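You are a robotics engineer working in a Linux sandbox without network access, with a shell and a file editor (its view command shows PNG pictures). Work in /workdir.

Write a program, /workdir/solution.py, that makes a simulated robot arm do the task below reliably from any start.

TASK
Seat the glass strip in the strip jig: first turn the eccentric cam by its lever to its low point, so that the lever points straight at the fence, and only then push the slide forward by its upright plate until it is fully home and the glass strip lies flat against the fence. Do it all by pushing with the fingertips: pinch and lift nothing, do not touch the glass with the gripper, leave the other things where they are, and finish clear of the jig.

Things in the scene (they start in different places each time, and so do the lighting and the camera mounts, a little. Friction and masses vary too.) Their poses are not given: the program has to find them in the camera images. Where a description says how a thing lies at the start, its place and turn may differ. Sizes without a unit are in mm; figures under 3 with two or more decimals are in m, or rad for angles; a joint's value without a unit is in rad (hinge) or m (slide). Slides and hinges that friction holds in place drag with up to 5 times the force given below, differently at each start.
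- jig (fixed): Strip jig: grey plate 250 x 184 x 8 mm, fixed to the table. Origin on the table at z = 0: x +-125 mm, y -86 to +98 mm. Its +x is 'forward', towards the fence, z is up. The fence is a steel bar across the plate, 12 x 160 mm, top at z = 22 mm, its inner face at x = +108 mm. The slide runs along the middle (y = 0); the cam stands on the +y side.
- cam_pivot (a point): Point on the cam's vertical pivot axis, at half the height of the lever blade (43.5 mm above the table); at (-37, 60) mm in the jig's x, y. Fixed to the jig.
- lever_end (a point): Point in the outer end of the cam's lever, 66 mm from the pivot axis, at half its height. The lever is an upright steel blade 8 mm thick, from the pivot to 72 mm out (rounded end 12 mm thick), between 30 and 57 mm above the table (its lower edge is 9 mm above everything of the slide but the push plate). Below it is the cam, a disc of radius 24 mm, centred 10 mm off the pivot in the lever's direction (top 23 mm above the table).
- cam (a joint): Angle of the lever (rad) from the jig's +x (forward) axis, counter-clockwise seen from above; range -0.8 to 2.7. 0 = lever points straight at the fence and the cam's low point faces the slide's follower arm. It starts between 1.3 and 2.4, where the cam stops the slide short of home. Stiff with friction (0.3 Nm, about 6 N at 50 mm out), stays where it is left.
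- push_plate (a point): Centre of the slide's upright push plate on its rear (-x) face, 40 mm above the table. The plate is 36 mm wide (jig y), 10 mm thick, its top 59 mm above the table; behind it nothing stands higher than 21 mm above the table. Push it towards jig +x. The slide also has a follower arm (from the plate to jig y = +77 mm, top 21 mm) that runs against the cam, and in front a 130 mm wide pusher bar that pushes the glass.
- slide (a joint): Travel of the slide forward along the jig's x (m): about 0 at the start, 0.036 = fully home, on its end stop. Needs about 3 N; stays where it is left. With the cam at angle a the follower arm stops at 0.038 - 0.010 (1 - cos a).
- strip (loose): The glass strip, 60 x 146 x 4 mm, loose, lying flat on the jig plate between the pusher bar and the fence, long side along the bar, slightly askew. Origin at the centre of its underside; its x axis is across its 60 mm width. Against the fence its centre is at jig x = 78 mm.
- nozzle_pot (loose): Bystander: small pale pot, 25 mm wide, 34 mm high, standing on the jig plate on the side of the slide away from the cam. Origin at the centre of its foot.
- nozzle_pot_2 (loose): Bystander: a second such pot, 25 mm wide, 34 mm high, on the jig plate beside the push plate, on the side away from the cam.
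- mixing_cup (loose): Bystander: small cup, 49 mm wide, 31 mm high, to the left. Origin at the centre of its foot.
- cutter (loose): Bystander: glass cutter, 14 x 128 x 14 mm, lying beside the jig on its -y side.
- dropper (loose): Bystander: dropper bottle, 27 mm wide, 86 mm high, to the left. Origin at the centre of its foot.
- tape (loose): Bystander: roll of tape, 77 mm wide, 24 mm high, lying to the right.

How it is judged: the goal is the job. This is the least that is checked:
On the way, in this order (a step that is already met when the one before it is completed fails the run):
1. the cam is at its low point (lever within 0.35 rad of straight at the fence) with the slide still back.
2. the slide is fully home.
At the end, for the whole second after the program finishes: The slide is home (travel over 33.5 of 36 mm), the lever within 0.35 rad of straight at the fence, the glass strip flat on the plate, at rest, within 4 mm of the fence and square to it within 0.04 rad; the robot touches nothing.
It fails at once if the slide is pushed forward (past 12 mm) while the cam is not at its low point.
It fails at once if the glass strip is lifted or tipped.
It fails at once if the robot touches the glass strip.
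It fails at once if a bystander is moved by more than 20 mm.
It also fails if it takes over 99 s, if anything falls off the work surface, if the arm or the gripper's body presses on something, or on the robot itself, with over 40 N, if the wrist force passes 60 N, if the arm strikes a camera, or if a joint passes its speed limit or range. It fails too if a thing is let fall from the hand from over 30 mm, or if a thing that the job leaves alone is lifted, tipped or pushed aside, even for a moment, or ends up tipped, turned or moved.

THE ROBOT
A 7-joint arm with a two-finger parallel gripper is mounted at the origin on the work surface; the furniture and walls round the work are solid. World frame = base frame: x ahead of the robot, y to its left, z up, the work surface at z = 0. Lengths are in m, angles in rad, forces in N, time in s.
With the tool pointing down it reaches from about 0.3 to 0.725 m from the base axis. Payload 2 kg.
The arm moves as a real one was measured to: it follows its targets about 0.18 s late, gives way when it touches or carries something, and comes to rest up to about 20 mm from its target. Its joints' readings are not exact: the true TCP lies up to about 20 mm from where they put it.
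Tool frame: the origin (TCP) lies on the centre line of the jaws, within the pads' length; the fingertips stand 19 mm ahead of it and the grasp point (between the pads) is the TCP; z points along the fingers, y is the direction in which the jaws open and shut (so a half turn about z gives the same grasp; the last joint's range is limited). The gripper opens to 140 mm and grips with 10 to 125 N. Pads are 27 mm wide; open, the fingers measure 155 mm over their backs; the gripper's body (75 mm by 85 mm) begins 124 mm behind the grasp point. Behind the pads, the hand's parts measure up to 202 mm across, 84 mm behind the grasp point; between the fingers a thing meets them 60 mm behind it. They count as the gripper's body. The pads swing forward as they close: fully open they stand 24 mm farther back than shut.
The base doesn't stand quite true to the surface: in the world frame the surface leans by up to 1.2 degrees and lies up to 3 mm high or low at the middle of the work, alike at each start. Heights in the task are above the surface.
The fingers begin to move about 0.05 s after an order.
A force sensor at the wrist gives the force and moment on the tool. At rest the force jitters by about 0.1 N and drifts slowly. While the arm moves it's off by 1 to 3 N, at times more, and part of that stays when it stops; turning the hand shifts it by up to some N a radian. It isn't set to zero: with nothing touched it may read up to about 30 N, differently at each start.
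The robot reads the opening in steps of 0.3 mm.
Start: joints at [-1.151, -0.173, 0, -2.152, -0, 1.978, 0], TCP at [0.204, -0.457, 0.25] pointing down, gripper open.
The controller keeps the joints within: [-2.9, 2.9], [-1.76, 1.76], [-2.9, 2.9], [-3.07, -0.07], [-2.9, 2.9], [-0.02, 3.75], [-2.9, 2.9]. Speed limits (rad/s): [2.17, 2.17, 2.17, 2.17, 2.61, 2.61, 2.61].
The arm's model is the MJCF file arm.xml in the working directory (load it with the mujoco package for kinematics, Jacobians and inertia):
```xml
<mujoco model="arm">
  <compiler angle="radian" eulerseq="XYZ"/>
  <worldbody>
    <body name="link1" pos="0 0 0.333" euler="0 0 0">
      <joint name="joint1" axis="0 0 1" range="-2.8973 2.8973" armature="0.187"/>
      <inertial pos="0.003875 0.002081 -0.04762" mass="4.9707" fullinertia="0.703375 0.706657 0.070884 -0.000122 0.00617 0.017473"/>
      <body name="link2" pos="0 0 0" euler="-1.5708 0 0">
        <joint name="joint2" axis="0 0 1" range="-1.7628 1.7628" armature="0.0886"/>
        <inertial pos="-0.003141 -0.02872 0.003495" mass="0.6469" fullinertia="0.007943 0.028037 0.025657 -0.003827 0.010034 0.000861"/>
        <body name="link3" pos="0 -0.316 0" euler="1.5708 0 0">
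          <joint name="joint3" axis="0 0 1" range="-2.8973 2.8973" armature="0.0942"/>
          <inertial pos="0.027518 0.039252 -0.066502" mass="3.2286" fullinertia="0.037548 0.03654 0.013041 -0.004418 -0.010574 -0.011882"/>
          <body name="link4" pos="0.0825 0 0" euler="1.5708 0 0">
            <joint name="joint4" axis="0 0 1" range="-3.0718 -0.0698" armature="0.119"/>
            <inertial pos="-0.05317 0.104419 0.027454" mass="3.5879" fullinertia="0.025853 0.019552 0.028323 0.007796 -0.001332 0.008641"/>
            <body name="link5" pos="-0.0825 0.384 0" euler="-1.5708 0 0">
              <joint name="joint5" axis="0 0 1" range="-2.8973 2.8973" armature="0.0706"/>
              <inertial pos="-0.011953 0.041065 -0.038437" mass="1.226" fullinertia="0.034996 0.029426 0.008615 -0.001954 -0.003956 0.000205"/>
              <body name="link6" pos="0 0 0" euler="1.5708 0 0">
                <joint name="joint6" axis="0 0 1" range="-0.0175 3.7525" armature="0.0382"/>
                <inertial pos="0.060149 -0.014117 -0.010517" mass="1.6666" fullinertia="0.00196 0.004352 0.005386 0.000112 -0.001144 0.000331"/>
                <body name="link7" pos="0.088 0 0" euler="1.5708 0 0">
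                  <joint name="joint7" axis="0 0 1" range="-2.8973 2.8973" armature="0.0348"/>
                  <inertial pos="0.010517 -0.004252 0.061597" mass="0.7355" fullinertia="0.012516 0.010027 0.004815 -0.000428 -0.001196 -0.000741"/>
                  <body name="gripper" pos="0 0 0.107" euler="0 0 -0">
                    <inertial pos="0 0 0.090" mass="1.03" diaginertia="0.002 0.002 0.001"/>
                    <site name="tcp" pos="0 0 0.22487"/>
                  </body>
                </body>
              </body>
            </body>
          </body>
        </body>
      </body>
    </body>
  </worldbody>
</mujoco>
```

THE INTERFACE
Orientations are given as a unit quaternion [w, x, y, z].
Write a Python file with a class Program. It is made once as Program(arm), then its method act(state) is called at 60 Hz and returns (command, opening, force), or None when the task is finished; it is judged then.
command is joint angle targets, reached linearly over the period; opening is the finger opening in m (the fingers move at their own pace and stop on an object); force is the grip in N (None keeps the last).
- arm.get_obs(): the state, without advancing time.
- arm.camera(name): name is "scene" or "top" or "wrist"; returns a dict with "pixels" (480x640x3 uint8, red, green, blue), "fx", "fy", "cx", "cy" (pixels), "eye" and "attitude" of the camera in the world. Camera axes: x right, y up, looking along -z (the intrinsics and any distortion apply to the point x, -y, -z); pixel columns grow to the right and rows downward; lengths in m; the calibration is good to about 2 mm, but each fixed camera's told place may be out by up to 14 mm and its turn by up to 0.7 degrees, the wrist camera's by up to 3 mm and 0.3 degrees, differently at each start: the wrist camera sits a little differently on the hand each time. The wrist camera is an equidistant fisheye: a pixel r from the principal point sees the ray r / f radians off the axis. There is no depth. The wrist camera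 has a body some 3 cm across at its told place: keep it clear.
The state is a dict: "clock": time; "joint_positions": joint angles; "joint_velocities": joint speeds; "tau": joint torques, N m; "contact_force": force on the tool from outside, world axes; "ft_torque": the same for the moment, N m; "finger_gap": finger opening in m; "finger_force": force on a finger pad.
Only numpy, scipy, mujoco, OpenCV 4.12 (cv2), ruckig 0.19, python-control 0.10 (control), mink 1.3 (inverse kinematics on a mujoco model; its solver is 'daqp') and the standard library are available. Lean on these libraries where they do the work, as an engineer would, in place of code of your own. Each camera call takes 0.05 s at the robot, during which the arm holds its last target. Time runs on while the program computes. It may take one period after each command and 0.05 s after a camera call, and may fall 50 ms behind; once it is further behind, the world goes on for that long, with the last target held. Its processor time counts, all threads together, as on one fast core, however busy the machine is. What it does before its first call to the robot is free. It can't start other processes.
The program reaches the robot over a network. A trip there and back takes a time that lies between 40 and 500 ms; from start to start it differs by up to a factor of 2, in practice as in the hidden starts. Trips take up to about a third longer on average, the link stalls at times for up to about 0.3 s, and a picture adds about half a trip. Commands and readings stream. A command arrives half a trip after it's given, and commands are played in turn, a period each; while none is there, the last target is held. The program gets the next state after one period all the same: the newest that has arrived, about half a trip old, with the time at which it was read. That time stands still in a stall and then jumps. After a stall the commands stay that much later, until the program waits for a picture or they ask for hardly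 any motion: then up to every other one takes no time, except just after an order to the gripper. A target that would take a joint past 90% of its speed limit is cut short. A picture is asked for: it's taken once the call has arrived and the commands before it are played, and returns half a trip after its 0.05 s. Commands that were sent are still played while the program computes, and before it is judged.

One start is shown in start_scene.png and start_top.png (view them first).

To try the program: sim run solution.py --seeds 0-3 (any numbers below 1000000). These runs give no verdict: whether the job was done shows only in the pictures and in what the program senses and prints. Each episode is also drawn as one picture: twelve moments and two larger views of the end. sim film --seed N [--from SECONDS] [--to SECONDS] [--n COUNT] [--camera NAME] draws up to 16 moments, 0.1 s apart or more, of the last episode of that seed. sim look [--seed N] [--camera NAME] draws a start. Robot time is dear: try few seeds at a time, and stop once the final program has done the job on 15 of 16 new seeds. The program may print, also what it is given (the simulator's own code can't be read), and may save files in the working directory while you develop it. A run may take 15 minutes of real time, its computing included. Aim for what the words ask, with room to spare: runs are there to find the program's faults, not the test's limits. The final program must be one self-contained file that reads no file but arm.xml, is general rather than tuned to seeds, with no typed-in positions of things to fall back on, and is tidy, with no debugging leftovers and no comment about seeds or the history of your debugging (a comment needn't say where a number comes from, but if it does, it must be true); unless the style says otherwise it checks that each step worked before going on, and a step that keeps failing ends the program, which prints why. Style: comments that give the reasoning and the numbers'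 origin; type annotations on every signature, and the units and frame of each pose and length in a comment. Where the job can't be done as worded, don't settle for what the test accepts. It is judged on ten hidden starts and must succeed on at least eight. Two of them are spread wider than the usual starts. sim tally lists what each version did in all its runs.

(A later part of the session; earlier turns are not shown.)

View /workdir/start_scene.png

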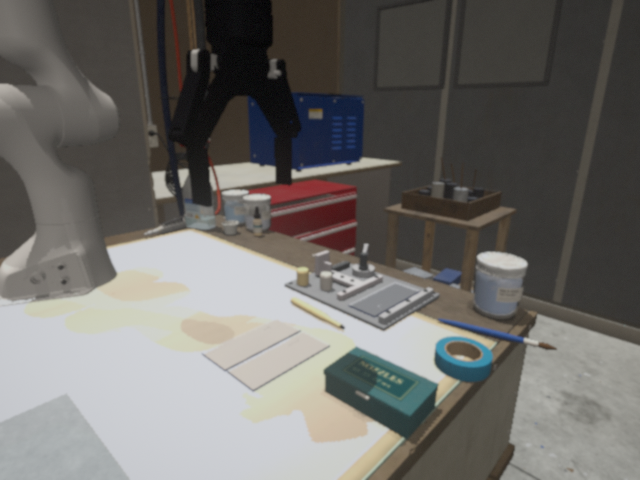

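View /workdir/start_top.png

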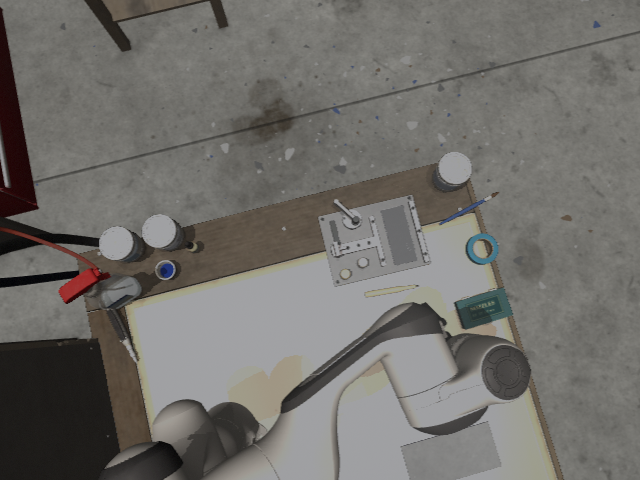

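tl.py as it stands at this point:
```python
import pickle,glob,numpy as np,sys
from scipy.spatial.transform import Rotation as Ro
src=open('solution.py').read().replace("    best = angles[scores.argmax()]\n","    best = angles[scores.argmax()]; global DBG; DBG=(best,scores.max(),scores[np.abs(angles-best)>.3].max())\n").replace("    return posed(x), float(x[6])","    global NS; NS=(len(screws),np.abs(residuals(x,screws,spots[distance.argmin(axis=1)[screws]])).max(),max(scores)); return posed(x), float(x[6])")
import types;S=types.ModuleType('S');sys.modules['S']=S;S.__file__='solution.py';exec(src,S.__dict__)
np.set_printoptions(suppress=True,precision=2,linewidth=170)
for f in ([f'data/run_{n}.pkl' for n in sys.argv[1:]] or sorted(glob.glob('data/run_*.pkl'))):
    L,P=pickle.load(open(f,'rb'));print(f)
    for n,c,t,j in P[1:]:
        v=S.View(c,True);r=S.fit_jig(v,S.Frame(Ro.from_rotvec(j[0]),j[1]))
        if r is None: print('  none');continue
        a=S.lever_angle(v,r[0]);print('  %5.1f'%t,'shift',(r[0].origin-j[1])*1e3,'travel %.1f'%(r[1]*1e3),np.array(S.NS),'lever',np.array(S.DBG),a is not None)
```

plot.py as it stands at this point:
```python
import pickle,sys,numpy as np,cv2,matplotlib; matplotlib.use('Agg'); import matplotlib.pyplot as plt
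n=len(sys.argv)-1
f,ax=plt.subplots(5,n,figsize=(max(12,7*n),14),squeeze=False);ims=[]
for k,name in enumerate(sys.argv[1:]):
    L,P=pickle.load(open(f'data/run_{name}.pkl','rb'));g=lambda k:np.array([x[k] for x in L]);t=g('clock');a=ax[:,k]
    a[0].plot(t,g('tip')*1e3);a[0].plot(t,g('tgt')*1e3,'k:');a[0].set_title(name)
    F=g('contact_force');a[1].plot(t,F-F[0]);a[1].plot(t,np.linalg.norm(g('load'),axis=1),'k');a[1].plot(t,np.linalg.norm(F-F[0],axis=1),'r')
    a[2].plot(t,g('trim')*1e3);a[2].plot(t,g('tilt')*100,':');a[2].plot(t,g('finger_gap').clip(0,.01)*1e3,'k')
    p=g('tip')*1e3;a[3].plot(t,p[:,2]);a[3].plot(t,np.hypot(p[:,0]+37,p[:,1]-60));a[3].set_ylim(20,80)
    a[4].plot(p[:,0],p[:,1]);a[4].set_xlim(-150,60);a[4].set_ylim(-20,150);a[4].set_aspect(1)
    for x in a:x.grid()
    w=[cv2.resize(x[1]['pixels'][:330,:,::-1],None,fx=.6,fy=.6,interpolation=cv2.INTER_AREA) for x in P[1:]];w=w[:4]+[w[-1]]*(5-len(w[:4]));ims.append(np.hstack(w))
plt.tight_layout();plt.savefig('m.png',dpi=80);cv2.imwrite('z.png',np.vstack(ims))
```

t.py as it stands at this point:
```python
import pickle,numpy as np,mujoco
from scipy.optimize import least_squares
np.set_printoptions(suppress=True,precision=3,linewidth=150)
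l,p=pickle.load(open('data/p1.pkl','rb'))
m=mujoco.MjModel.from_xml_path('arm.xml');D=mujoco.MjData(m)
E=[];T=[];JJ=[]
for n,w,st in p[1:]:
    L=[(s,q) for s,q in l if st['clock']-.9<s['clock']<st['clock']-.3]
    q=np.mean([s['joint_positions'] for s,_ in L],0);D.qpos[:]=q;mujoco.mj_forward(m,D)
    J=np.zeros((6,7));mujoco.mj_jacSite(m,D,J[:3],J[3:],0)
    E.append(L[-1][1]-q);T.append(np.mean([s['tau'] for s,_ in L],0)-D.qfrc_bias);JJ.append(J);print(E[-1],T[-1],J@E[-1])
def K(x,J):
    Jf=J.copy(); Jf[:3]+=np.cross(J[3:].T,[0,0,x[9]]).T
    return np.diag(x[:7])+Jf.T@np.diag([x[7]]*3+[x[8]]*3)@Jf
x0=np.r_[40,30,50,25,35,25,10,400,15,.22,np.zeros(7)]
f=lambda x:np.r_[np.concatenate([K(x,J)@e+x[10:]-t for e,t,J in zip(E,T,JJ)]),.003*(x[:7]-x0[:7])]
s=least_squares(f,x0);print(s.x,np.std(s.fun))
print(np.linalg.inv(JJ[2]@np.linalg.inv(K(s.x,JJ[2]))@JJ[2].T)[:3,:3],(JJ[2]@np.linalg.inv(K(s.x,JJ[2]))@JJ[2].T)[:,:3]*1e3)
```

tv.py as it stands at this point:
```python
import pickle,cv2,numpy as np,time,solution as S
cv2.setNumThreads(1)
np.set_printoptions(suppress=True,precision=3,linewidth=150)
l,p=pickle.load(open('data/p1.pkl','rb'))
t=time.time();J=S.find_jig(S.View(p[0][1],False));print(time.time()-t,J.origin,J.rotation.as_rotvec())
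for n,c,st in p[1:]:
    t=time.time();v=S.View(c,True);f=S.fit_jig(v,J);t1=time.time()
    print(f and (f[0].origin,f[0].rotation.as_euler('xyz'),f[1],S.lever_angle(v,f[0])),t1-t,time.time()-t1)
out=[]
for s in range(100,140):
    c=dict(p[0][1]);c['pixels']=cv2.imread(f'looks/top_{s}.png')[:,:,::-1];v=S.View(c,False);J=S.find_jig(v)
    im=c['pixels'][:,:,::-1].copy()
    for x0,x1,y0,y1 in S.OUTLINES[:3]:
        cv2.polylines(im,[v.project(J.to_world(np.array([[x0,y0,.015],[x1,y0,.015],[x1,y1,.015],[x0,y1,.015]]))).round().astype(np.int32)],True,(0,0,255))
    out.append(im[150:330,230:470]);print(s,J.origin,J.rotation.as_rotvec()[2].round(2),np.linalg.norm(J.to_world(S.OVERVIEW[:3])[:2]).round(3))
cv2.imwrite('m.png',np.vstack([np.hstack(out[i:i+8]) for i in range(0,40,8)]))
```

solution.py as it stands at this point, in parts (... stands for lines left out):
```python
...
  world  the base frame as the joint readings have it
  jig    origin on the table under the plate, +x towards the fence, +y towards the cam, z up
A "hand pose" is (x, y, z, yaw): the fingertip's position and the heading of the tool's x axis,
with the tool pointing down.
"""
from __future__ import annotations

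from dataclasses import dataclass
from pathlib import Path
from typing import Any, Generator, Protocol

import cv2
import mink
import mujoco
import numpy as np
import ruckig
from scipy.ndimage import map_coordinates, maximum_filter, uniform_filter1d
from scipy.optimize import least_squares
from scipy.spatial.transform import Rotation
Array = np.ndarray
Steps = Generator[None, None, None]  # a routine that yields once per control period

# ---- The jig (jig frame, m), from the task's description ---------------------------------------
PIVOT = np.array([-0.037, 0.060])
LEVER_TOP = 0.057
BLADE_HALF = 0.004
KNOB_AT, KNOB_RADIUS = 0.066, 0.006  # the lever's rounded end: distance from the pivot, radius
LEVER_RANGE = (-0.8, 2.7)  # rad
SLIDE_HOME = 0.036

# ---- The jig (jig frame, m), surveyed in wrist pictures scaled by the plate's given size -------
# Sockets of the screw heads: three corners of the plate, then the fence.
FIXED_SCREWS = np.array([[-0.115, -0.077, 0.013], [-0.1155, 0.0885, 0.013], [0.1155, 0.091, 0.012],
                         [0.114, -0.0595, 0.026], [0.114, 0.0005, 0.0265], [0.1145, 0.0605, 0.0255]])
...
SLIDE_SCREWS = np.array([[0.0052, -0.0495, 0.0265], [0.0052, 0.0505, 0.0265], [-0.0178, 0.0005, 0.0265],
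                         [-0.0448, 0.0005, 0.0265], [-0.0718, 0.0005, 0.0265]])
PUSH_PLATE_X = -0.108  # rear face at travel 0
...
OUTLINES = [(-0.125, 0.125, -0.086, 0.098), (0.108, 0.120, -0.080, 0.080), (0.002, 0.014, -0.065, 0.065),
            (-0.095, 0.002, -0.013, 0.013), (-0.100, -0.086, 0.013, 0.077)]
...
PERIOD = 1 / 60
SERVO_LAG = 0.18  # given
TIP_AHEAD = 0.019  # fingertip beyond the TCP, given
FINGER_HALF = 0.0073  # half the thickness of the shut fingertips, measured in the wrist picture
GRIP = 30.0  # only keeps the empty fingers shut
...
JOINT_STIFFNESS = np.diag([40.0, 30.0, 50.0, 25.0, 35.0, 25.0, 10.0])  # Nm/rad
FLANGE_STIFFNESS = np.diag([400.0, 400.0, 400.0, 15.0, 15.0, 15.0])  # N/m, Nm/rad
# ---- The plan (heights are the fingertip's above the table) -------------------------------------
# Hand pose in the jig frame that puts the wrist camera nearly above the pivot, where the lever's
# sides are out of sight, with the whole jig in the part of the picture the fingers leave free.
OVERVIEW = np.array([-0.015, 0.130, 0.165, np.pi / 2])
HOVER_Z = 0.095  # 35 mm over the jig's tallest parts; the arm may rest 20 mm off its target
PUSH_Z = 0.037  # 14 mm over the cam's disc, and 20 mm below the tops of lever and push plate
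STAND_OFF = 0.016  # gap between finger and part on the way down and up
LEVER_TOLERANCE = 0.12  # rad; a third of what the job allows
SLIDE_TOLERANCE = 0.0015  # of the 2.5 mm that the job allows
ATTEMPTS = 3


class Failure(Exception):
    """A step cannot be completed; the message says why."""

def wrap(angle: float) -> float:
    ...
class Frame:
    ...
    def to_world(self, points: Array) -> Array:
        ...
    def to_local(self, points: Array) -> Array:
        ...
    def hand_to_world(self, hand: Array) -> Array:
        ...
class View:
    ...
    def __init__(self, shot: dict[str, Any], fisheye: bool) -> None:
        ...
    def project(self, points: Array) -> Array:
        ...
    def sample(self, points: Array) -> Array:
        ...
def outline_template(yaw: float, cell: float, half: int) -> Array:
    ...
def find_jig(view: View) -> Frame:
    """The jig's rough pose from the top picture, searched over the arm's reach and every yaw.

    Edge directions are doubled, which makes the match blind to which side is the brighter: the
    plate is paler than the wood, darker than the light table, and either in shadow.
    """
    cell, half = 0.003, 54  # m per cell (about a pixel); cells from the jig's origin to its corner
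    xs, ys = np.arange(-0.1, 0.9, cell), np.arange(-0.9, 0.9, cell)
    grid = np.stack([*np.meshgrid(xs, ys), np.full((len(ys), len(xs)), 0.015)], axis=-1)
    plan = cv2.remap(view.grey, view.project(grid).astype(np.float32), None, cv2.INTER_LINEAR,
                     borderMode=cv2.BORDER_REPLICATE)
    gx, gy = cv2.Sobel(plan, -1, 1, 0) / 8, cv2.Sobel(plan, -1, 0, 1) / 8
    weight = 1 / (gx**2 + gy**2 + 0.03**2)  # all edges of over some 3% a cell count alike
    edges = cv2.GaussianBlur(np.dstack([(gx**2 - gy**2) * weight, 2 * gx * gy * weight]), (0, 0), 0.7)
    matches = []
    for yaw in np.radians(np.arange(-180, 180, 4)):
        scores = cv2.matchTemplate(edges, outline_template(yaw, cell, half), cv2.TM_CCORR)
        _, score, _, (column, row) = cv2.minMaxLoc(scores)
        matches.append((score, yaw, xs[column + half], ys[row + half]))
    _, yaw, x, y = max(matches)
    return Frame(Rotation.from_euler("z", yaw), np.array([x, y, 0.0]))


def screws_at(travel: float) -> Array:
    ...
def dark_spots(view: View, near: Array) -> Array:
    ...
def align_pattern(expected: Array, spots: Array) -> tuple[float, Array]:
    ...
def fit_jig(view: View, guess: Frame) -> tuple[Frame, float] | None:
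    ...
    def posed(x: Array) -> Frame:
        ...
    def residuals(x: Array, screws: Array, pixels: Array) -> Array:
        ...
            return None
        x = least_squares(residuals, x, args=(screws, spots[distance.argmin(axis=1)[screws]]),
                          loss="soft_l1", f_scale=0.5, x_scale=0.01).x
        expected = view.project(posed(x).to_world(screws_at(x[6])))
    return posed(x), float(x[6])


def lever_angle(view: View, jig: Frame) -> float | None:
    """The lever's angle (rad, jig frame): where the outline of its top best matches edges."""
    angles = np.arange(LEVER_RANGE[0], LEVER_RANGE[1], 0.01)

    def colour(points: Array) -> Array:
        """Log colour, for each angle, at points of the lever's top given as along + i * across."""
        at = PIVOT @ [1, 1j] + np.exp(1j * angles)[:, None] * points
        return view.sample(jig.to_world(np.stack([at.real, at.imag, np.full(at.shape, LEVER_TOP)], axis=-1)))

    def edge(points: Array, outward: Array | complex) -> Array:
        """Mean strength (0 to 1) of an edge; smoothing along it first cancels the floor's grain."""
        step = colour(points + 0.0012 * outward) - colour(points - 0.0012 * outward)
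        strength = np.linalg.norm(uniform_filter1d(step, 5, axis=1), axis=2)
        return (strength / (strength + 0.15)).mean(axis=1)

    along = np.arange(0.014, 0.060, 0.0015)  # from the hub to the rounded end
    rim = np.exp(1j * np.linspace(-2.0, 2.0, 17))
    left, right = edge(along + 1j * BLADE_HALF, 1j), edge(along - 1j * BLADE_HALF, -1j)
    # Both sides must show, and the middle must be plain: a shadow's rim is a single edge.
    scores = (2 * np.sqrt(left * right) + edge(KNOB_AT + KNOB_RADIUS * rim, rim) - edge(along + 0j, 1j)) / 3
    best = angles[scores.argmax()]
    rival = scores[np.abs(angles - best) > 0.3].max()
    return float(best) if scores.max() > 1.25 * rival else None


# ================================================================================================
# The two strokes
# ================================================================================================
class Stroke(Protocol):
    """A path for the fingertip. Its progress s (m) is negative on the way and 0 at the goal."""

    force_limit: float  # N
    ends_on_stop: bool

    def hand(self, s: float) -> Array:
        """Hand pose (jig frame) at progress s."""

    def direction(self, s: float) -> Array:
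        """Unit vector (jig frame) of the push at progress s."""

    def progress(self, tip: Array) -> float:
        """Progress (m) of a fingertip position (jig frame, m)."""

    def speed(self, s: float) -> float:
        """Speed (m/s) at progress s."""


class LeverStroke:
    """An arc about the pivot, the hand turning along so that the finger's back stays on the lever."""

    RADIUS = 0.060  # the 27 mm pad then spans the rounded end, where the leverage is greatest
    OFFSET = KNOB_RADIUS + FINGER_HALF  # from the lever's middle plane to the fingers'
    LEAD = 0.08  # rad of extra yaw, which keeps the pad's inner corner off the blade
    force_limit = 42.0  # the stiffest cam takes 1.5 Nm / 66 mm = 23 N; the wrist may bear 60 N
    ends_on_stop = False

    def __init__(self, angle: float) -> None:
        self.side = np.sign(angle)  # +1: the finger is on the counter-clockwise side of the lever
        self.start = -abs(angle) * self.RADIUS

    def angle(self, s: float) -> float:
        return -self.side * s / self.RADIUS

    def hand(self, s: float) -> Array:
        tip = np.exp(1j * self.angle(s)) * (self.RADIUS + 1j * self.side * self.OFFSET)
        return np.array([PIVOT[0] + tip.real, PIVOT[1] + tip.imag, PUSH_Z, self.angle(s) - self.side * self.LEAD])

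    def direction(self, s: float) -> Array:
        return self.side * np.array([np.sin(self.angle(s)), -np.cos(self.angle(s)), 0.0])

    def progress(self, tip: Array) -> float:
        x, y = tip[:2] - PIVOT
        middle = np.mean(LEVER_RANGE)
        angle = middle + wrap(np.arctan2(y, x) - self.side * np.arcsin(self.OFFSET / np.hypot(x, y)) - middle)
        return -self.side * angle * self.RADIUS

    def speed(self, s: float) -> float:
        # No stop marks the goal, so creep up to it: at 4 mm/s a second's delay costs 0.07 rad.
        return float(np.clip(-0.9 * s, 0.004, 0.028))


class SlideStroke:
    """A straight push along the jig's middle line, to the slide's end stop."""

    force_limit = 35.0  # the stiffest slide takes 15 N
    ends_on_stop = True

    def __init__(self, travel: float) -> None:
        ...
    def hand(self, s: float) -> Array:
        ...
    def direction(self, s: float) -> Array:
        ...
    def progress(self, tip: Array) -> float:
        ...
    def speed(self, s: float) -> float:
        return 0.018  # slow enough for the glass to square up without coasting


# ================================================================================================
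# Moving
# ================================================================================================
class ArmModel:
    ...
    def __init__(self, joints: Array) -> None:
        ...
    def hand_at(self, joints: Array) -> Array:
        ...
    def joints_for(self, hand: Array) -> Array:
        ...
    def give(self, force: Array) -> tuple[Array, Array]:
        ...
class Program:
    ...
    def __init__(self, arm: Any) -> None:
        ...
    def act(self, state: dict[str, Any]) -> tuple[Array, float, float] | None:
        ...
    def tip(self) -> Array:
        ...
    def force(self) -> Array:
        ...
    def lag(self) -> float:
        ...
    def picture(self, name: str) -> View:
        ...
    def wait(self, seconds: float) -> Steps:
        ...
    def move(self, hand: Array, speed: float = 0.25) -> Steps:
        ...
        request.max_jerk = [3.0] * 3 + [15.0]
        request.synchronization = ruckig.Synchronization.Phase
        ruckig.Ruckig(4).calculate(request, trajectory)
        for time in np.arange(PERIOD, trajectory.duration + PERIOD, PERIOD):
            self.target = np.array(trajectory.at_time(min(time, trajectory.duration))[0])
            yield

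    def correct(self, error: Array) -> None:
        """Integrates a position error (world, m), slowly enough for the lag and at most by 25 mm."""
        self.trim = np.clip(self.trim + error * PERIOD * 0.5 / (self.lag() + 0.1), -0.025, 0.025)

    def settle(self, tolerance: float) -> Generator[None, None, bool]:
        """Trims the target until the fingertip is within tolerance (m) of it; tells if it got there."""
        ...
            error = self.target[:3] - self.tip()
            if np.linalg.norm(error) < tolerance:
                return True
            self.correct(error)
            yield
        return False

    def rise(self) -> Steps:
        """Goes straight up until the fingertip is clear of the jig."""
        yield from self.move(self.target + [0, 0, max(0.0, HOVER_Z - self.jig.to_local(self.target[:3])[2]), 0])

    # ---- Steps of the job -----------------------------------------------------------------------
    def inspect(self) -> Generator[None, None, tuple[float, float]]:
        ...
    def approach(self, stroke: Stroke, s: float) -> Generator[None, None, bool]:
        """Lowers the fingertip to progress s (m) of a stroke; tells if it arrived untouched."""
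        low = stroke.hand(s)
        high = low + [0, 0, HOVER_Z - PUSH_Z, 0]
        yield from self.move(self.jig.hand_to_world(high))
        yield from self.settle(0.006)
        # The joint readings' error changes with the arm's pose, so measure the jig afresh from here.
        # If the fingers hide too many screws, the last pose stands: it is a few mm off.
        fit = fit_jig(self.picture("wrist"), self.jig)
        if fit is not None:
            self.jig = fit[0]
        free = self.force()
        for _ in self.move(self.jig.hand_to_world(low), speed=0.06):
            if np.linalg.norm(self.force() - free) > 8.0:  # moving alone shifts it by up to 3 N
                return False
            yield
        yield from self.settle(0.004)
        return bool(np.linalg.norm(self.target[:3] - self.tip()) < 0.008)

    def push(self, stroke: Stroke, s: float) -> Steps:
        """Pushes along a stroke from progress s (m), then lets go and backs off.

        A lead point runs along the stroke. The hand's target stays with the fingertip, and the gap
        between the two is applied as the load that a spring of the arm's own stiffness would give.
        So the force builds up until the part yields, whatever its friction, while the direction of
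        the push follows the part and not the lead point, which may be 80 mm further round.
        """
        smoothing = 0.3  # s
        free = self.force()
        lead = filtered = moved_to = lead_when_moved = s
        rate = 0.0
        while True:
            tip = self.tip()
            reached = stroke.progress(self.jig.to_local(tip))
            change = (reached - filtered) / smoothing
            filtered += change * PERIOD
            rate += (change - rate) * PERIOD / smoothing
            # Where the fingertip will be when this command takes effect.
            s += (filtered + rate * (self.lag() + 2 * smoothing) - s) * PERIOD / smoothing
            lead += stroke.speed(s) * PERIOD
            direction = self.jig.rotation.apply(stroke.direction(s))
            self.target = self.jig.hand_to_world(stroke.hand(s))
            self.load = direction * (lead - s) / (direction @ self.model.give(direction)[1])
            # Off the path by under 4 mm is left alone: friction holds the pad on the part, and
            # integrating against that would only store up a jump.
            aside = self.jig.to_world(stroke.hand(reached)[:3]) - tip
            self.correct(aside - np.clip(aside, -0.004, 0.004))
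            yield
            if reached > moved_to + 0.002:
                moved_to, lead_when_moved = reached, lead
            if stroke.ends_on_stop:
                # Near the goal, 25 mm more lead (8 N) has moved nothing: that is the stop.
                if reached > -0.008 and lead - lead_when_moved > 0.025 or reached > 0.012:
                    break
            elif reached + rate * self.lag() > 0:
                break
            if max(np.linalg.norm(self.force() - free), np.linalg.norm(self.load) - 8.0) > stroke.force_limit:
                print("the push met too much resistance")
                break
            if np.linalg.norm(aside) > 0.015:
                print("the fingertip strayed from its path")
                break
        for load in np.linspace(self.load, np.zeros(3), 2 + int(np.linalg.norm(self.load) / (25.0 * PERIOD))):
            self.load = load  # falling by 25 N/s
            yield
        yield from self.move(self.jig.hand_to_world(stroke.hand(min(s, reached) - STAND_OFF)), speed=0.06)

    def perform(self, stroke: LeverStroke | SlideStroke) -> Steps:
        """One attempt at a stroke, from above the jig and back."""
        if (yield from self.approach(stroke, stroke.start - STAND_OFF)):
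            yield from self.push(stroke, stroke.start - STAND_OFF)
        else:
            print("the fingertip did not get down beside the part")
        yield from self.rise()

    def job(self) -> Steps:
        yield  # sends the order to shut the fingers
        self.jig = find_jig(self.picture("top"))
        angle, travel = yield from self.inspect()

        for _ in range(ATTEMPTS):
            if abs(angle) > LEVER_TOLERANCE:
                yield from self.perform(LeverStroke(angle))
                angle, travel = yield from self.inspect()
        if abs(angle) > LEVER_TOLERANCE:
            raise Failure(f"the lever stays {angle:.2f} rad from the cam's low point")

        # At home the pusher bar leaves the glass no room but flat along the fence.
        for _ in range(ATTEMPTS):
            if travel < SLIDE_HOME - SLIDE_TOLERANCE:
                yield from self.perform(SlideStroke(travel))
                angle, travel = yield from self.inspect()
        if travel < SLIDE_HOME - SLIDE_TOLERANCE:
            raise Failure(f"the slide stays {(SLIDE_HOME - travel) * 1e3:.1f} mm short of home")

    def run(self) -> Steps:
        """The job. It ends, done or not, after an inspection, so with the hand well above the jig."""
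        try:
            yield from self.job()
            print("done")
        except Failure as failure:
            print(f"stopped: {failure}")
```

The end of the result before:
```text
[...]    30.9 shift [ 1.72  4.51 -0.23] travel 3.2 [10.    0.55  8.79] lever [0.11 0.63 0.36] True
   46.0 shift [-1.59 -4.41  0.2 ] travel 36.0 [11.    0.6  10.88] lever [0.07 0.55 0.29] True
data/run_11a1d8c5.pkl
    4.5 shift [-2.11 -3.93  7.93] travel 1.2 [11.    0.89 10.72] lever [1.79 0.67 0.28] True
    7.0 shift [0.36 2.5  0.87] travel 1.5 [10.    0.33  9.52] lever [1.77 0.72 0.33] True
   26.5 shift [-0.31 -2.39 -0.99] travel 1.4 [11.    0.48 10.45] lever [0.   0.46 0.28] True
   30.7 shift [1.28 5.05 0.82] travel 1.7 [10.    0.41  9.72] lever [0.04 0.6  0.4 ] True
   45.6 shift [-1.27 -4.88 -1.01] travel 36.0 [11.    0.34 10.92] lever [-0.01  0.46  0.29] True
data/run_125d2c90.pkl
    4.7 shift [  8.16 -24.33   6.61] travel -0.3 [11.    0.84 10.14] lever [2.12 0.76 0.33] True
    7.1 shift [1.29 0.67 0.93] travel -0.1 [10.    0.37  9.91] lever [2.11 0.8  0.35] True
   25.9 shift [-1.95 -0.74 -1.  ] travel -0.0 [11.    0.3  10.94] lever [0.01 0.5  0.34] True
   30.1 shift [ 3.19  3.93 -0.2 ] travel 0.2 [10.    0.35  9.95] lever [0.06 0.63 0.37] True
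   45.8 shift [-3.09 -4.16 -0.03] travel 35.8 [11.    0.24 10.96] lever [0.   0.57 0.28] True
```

```bash
cd /workdir; python - <<'E'
s=open('solution.py').read()
a=s.index('def lever_angle'); b=s.index('# ====',a)
s=s[:a]+'''def lever_angle(view: View, jig: Frame) -> float | None:
    """The lever's angle (rad, jig frame): where the outlines of lever and disc best match edges."""
    angles = np.arange(LEVER_RANGE[0], LEVER_RANGE[1], 0.01)

    def colour(points: Array, height: float) -> Array:
        """Log colour, for each angle, at points that turn with the lever (along + i * across, m)."""
        at = PIVOT @ [1, 1j] + np.exp(1j * angles)[:, None] * points
        return view.sample(jig.to_world(np.stack([at.real, at.imag, np.full(at.shape, height)], axis=-1)))

    def edge(points: Array, outward: Array | complex, height: float = LEVER_TOP) -> Array:
        """Mean strength (0 to 1) of an edge; smoothing along it first cancels the floor's grain."""
        step = colour(points + 0.0012 * outward, height) - colour(points - 0.0012 * outward, height)
        strength = np.linalg.norm(uniform_filter1d(step, 5, axis=1), axis=2)
        return (strength / (strength + 0.15)).mean(axis=1)

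    along = np.arange(0.014, 0.060, 0.0015)  # from the hub to the rounded end
    knob, disc = np.exp(1j * np.linspace(-2.0, 2.0, 17)), np.exp(1j * np.linspace(0.3, 2 * np.pi - 0.3, 60))
    # Both sides of the blade must show, and its middle be plain: a shadow's rim is a single edge.
    sides = np.sqrt(edge(along + 1j * BLADE_HALF, 1j) * edge(along - 1j * BLADE_HALF, -1j))
    scores = (2 * sides - edge(along + 0j, 1j) + edge(KNOB_AT + KNOB_RADIUS * knob, knob)
              + edge(DISC_AT + DISC_RADIUS * disc, disc, DISC_TOP)) / 4
    best = angles[scores.argmax()]
    rival = scores[np.abs(angles - best) > 0.3].max()
    return float(best) if scores.max() > 1.25 * rival else None


'''+s[b:]
s=s.replace("LEVER_RANGE = (","DISC_AT, DISC_RADIUS, DISC_TOP = 0.010, 0.024, 0.023  # the cam's disc, likewise, and its height\nLEVER_RANGE = (")
open('solution.py','w').write(s)
E
python tl.py | grep -o 'lever.*' | paste - - - - - ; sed -i 's/strength + 0.15/strength + 0.08/' solution.py;  python tl.py | grep -o 'lever.*' | paste - - - - -;  sed -i 's/strength + 0.08/strength + 0.25/' solution.py;  python tl.py | grep -o 'lever.*' | paste - - - - -
```

```text
lever [1.53 0.73 0.23] True	lever [1.51 0.76 0.26] True	lever [0.01 0.5  0.22] True	lever [0.07 0.44 0.37] False	lever [0.03 0.47 0.29] True
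lever [1.56 0.69 0.3 ] True	lever [1.55 0.69 0.32] True	lever [0.18 0.65 0.3 ] True	lever [0.18 0.59 0.32] True	lever [0.17 0.65 0.3 ] True
lever [0.18 0.6  0.32] True	lever [0.18 0.65 0.3 ] True	lever [1.99 0.66 0.3 ] True	lever [1.97 0.68 0.37] True	lever [0.07 0.53 0.25] True
lever [0.12 0.58 0.34] True	lever [0.07 0.6  0.29] True	lever [1.79 0.67 0.27] True	lever [1.77 0.71 0.32] True	lever [0.   0.51 0.28] True
lever [0.04 0.55 0.37] True	lever [-0.01  0.51  0.33] True	lever [2.12 0.75 0.32] True	lever [2.11 0.78 0.32] True	lever [0.01 0.55 0.29] True
lever [0.06 0.58 0.34] True	lever [0.   0.59 0.3 ] True			
lever [1.53 0.8  0.31] True	lever [1.51 0.83 0.34] True	lever [0.01 0.6  0.31] True	lever [0.06 0.54 0.46] False	lever [0.03 0.56 0.37] True
lever [1.56 0.73 0.39] True	lever [1.55 0.77 0.4 ] True	lever [0.18 0.76 0.39] True	lever [0.18 0.67 0.4 ] True	lever [0.17 0.76 0.39] True
lever [0.18 0.68 0.4 ] True	lever [0.18 0.76 0.39] True	lever [1.98 0.73 0.37] True	lever [1.96 0.73 0.45] True	lever [0.07 0.63 0.33] True
lever [0.12 0.65 0.43] True	lever [0.07 0.68 0.36] True	lever [1.79 0.77 0.36] True	lever [1.77 0.78 0.4 ] True	lever [0.   0.6  0.35] True
lever [0.04 0.64 0.45] True	lever [-0.01  0.6   0.41] True	lever [2.13 0.79 0.41] True	lever [2.12 0.83 0.39] True	lever [0.02 0.63 0.35] True
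lever [0.06 0.66 0.42] True	lever [0.   0.68 0.37] True			
lever [1.53 0.65 0.18] True	lever [1.51 0.67 0.2 ] True	lever [0.01 0.41 0.17] True	lever [0.07 0.36 0.29] False	lever [0.03 0.39 0.23] True
lever [1.56 0.62 0.23] True	lever [1.55 0.59 0.26] True	lever [0.17 0.54 0.24] True	lever [0.18 0.5  0.26] True	lever [0.17 0.55 0.23] True
lever [0.18 0.51 0.25] True	lever [0.18 0.54 0.24] True	lever [1.99 0.58 0.24] True	lever [1.97 0.61 0.3 ] True	lever [0.08 0.44 0.2 ] True
lever [0.12 0.5  0.28] True	lever [0.07 0.5  0.22] True	lever [1.79 0.57 0.21] True	lever [1.77 0.62 0.25] True	lever [0.   0.42 0.22] True
lever [0.05 0.47 0.3 ] True	lever [-0.01  0.43  0.26] True	lever [2.12 0.69 0.25] True	lever [2.11 0.71 0.26] True	lever [0.01 0.48 0.23] True
lever [0.06 0.5  0.28] True	lever [0.02 0.51 0.24] True
```

```bash
cd /workdir; sed -i 's/strength + 0.25/strength + 0.15/' solution.py; python - <<'E'
s=open('solution.py').read()
s=s.replace('''    return float(best) if scores.max() > 1.25 * rival else None''','''    # From above, the lever scores 0.45 to 0.8 and the best of the rest about 0.3.
    return float(best) if scores.max() > max(0.35, 1.2 * rival) else None''')
s=s.replace("from dataclasses import","from collections import deque\nfrom dataclasses import")
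a=s.index('    def correct(self'); b=s.index('    def rise(self')
s=s[:a]+'''    def settle(self) -> Steps:
        """Trims the target, for up to 3 s, until the fingertip is within 6 mm of it.

        Asking for less would only wind the trim up against the joints' stiction.
        """
        yield from self.wait(self.lag() + 0.25)
        for _ in range(round(3.0 / PERIOD)):
            error = self.target[:3] - self.tip()
            if np.linalg.norm(error) < 0.006:
                return
            # An integrator with a gain of under 0.5 / lag hardly overshoots.
            self.trim = np.clip(self.trim + error * PERIOD * 0.5 / (self.lag() + 0.1), -0.025, 0.025)
            yield

'''+s[b:]
s=s.replace("self.settle(0.006)","self.settle()").replace("self.settle(0.004)","self.settle()").replace("self.tip()) < 0.008)","self.tip()) < 0.010)")
a=s.index('    def push(self'); b=s.index('    def perform(self')
s=s[:a]+'''    def push(self, stroke: Stroke, s: float) -> Steps:
        """Pushes along a stroke from progress s (m), leaving the load on.

        A lead point runs along the stroke. The hand's target stays with the fingertip, and the
        stretch between the two is applied as the load that the arm's own stiffness would give.
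        So the force builds up until the part yields, whatever its friction, while the direction of
        the push follows the part and not the lead point, which may be 80 mm further round.
        """
        free = self.force()
        ticks = round(self.lag() / PERIOD)
        leads = deque([s] * ticks, maxlen=ticks)  # the oldest is the one that the readings answer
        stretch = 0.0
        moved_to = lead_when_moved = s
        while True:
            tip = self.jig.to_local(self.tip())
            reached = stroke.progress(tip)
            if reached > moved_to + 0.003:
                moved_to, lead_when_moved = reached, leads[0]
            if stroke.finished(reached, leads[0] - lead_when_moved):
                return
            # The load includes the joints' friction, which is worth up to some 8 N.
            if max(np.linalg.norm(self.force() - free), np.linalg.norm(self.load) - 8.0) > stroke.force_limit:
                print("the push met too much resistance")
                return
            if np.linalg.norm(tip - stroke.hand(reached)[:3]) > 0.015:
                print("the fingertip strayed from its path")
                return
            stretch += (leads[0] - reached - stretch) * PERIOD / 0.3  # smoothed over 0.3 s
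            leads.append(leads[-1] + stroke.speed(s) * PERIOD)
            s = leads[-1] - stretch
            direction = self.jig.rotation.apply(stroke.direction(s))
            self.target = self.jig.hand_to_world(stroke.hand(s))
            self.load = direction * stretch / (direction @ self.model.give(direction)[1])
            yield

    def release(self, stroke: Stroke) -> Steps:
        """Takes the load off, then backs away from the part."""
        reached = stroke.progress(self.jig.to_local(self.tip()))
        for load in np.linspace(self.load, np.zeros(3), 2 + int(np.linalg.norm(self.load) / (25.0 * PERIOD))):
            self.load = load  # falling by 25 N/s
            yield
        # Joint friction makes the fingertip sag by some 8 mm as it reverses, so it rises meanwhile.
        yield from self.move(self.jig.hand_to_world(stroke.hand(reached - STAND_OFF) + [0, 0, 0.02, 0]), speed=0.06)

'''+s[b:]
s=s.replace('''    def perform(self, stroke: LeverStroke | SlideStroke)''','''    def perform(self, stroke: Stroke)''')
s=s.replace('''stroke.start - STAND_OFF)
        else:''','''stroke.start - STAND_OFF)
            yield from self.release(stroke)
        else:''')
s=s.replace('''    force_limit: float  # N
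    ends_on_stop: bool
''','''    start: float  # progress at which the fingertip meets the part
    force_limit: float  # N
''').replace('''        """Speed (m/s) at progress s."""
''','''        """Speed (m/s) at progress s."""

    def finished(self, s: float, stalled: float) -> bool:
        """Whether the stroke is over at progress s, after stalled m of pushing that moved nothing."""
''').replace("    ends_on_stop = False\n","").replace("    ends_on_stop = True\n","")
s=s.replace('''        return float(np.clip(-0.9 * s, 0.004, 0.028))
''','''        return float(np.clip(-0.9 * s, 0.004, 0.025))

    def finished(self, s: float, stalled: float) -> bool:
        return s > -0.002  # the commands still on their way add about that much
''').replace('''without coasting
''','''without coasting

    def finished(self, s: float, stalled: float) -> bool:
        # Near the goal, 20 mm of stall (7 N more) is the stop. Well past it, the finger has missed.
        return (s > -0.008 and stalled > 0.020) or s > 0.012
''')
a=s.index('        for _ in range(ATTEMPTS):'); b=s.index('    def run(self')
s=s[:a]+'''        # An attempt takes up to about 24 s, and the slide must get its turn within the 99 s.
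        for _ in range(ATTEMPTS):
            if abs(angle) > LEVER_AIM and self.state["clock"] < 48.0:
                yield from self.perform(LeverStroke(angle))
                angle, travel = yield from self.inspect()
        if abs(angle) > LEVER_TOLERANCE:
            raise Failure(f"the lever stays {angle:.2f} rad from the cam's low point")

        # At home the pusher bar leaves the glass no room but flat along the fence.
        for _ in range(ATTEMPTS):
            if travel < SLIDE_HOME - SLIDE_TOLERANCE and self.state["clock"] < 74.0:
                yield from self.perform(SlideStroke(travel))
                angle, travel = yield from self.inspect()
        if travel < SLIDE_HOME - SLIDE_TOLERANCE:
            raise Failure(f"the slide stays {(SLIDE_HOME - travel) * 1e3:.1f} mm short of home")
        if abs(angle) > LEVER_TOLERANCE:
            raise Failure(f"the lever has moved to {angle:.2f} rad")

'''+s[b:]
s=s.replace('''LEVER_TOLERANCE = 0.12  # rad; a third of what the job allows
''','''LEVER_AIM = 0.12  # rad; further off than this, the lever gets another push
LEVER_TOLERANCE = 0.25  # rad, of the 0.35 that the job allows; further off, the slide is left alone
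''')
open('solution.py','w').write(s)
E
cat solution.py tail.py > dev.py; sim run dev.py --seeds 117,123,102,136 | tee out.txt; python plot.py $(grep -oP 'log \K\w+' out.txt)
```

View /workdir/m.png

```text
seed 117: ran (40.91 s, 0.96 s of it while the program computed)
  peaks (forces smoothed over 0.04 s; joint_speed as a share of its limit): {'wrist_N': 23.83, 'joint_speed': 0.54}
  printed:
      3.6 s: lever 2.12 rad, slide -0.4 mm
     23.1 s: lever 0.01 rad, slide -0.1 mm
     38.9 s: lever 0.00 rad, slide 35.8 mm
    done
    log 125d2c90 lag 0.43553333333333305
seed 123: ran (39.94 s, 1.22 s of it while the program computed)
  peaks (forces smoothed over 0.04 s; joint_speed as a share of its limit): {'wrist_N': 27.84, 'joint_speed': 0.51}
  printed:
      4.2 s: lever 1.56 rad, slide 2.9 mm
     20.8 s: lever 0.01 rad, slide 3.4 mm
     37.6 s: lever 0.02 rad, slide 36.0 mm
    done
    log 10be9dda lag 0.6021999999999983
seed 102: ran (42.34 s, 1.47 s of it while the program computed)
  peaks (forces smoothed over 0.04 s; joint_speed as a share of its limit): {'wrist_N': 24.55, 'joint_speed': 0.56}
  printed:
      4.5 s: lever 2.38 rad, slide 0.8 mm
     24.1 s: lever 0.01 rad, slide 1.2 mm
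     40.2 s: lever 0.01 rad, slide 36.0 mm
    done
    log 12627399 lag 0.49386666666666695
seed 136: ran (39.53 s, 0.99 s of it while the program computed)
  peaks (forces smoothed over 0.04 s; joint_speed as a share of its limit): {'wrist_N': 23.61, 'joint_speed': 0.59}
  printed:
      4.0 s: lever 1.90 rad, slide 2.3 mm
     22.1 s: lever 0.03 rad, slide 2.6 mm
     37.5 s: lever 0.01 rad, slide 35.9 mm
    done
    log 11907f3f lag 0.41893333333333355
seed 102 drawn, picture: /workdir/pics/film_12_102.png
seed 117 drawn, picture: /workdir/pics/film_12_117.png
seed 123 drawn, picture: /workdir/pics/film_12_123.png
seed 136 drawn, picture: /workdir/pics/film_12_136.png
4 run
```

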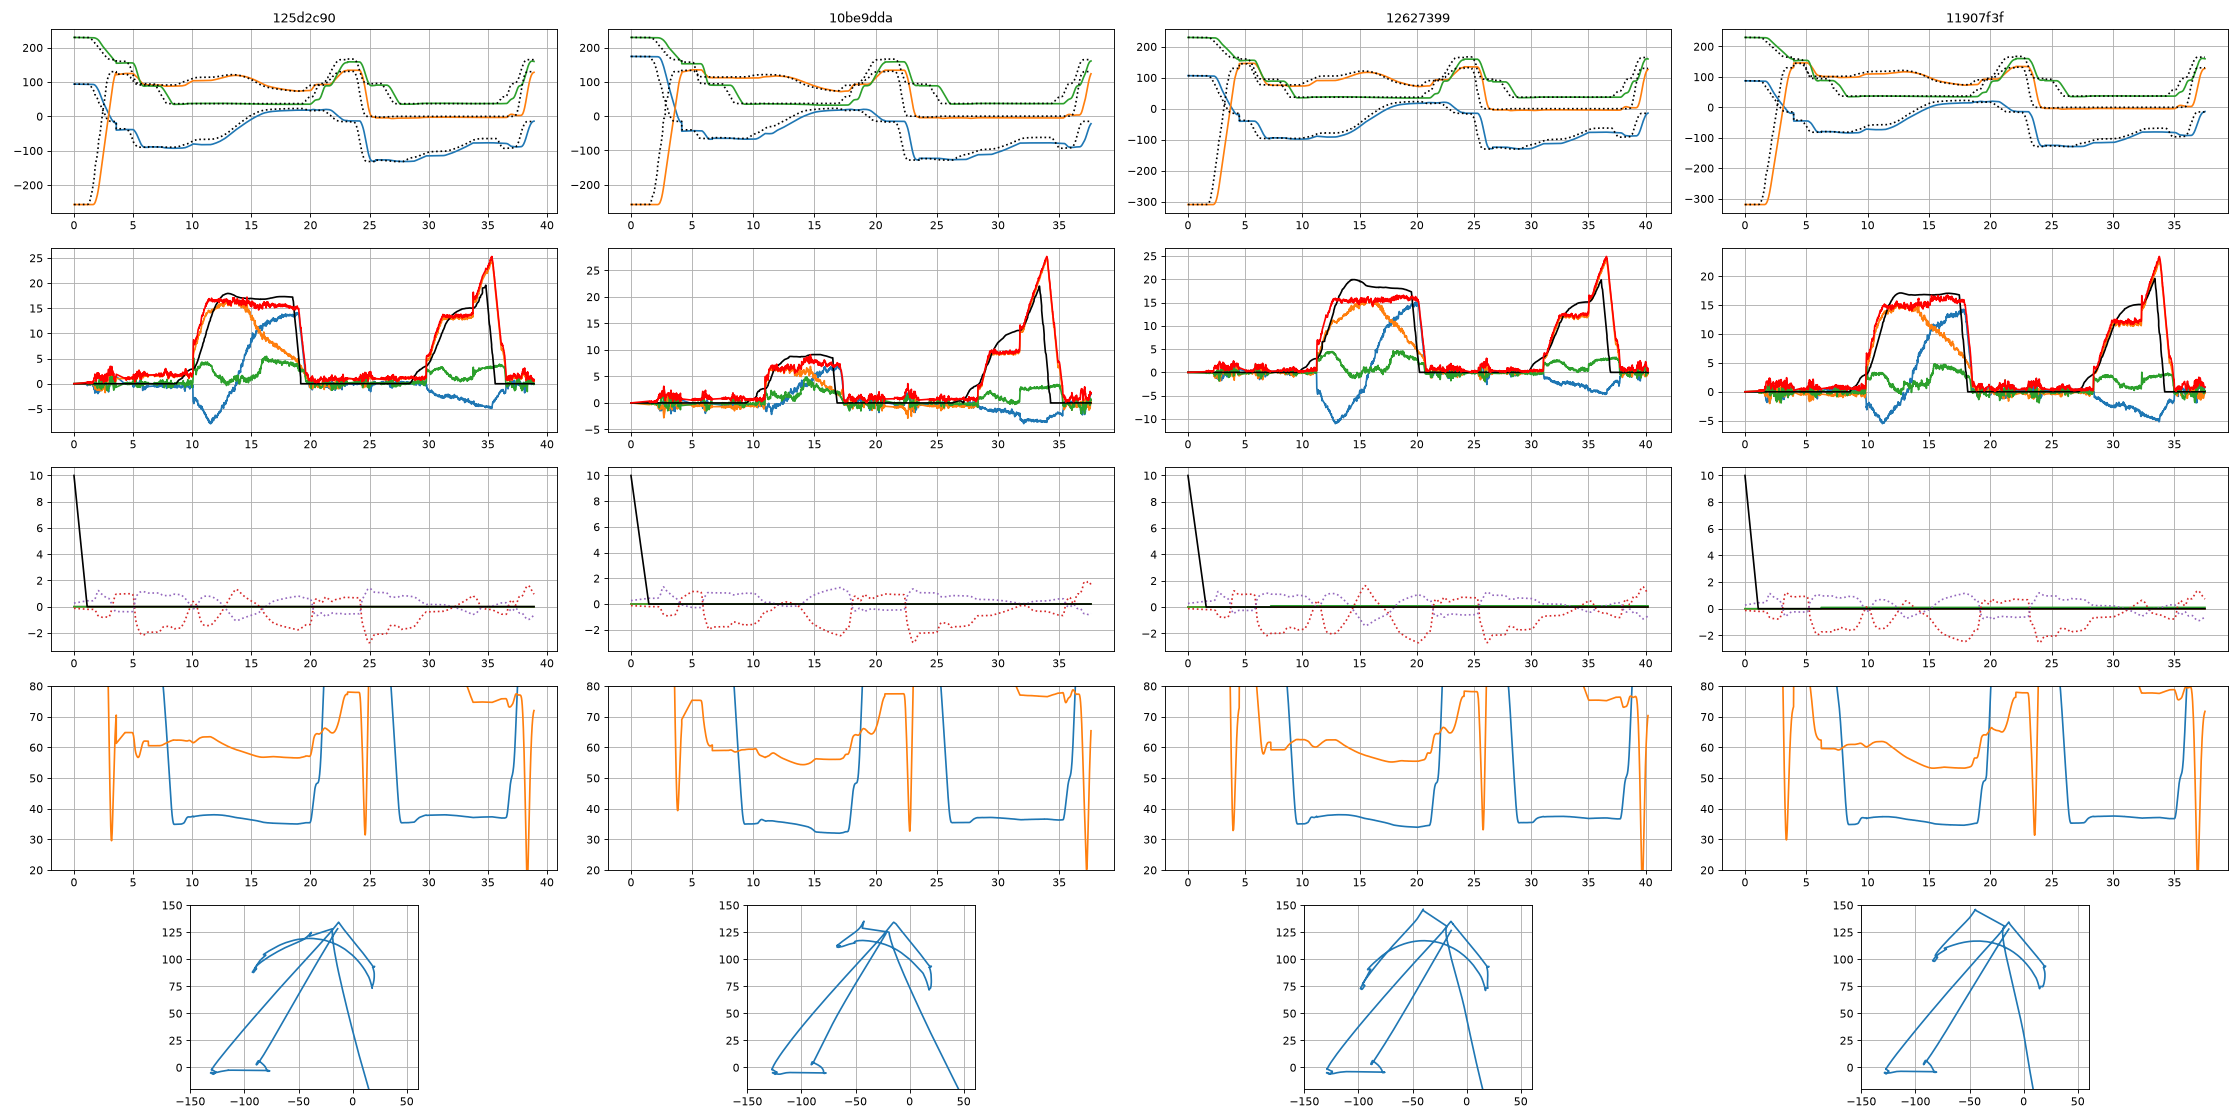

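```bash
cd /workdir; cat > tt.py <<'E'
import pickle,cv2,numpy as np,sys,types
src=open('solution.py').read().replace("    _, yaw, x, y = max(matches)\n","    _, yaw, x, y = max(matches); global M; M=(max(matches)[0],max(m[0] for m in matches if abs(wrap(m[1]-yaw))>.3))\n")
S=types.ModuleType('S');sys.modules['S']=S;S.__file__='solution.py';exec(src,S.__dict__)
l,p=pickle.load(open('data/p1.pkl','rb'));R=[]
for s in range(100,140):
    c=dict(p[0][1]);c['pixels']=cv2.imread(f'looks/top_{s}.png')[:,:,::-1].copy();v=S.View(c,False);J=S.find_jig(v);m=S.M
    u=v.project(J.to_world(np.array([.1,-.1,0]))).astype(int);cv2.circle(c['pixels'],tuple(map(int,u)),35,(40,40,40),-1)
    J2=S.find_jig(S.View(c,False));m2=S.M
    u=v.project(J.origin).astype(int);cv2.circle(c['pixels'],tuple(map(int,u)),65,(40,40,40),-1);S.find_jig(S.View(c,False))
    R.append([*m,m[0]/m[1],*m2,np.linalg.norm(J.origin-J2.origin),S.M[0]])
R=np.array(R);print(R.min(0).round(3),R.max(0).round(3))
E
python tt.py
sed -i 's/^PUSH_Z = 0.037.*/PUSH_Z = 0.039  # 16 mm over the cam'"'"'s disc, and at least 18 mm below the tops of lever and push plate/' solution.py
cat solution.py tail.py > dev.py; cat >> dev.py <<'E'
_n=[0]
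_f=LeverStroke.finished
def _fin(self,s,st):
    if _n[0]==0:
        if s>0.016: _n[0]=1; return True
        return False
    return _f(self,s,st)
LeverStroke.finished=_fin
E
sim run dev.py --seeds 106 | tee out.txt; python plot.py $(grep -oP 'log \K\w+' out.txt)
```

View /workdir/m.png

```text
[456.422 330.846   1.087 355.797 330.846   0.    339.335] [782.56  539.579   1.697 617.691 491.593   1.022 539.579]
seed 106: ran (63.94 s, 1.21 s of it while the program computed)
  peaks (forces smoothed over 0.04 s; joint_speed as a share of its limit): {'wrist_N': 23.32, 'joint_speed': 0.47}
  printed:
      3.8 s: lever 1.53 rad, slide 0.9 mm
     25.0 s: lever -0.28 rad, slide 1.2 mm
     45.6 s: lever -0.02 rad, slide 1.1 mm
     61.8 s: lever -0.03 rad, slide 35.9 mm
    done
    log 0fb930be lag 0.468900000000001
seed 106 drawn, picture: /workdir/pics/film_13_106.png
1 run
```

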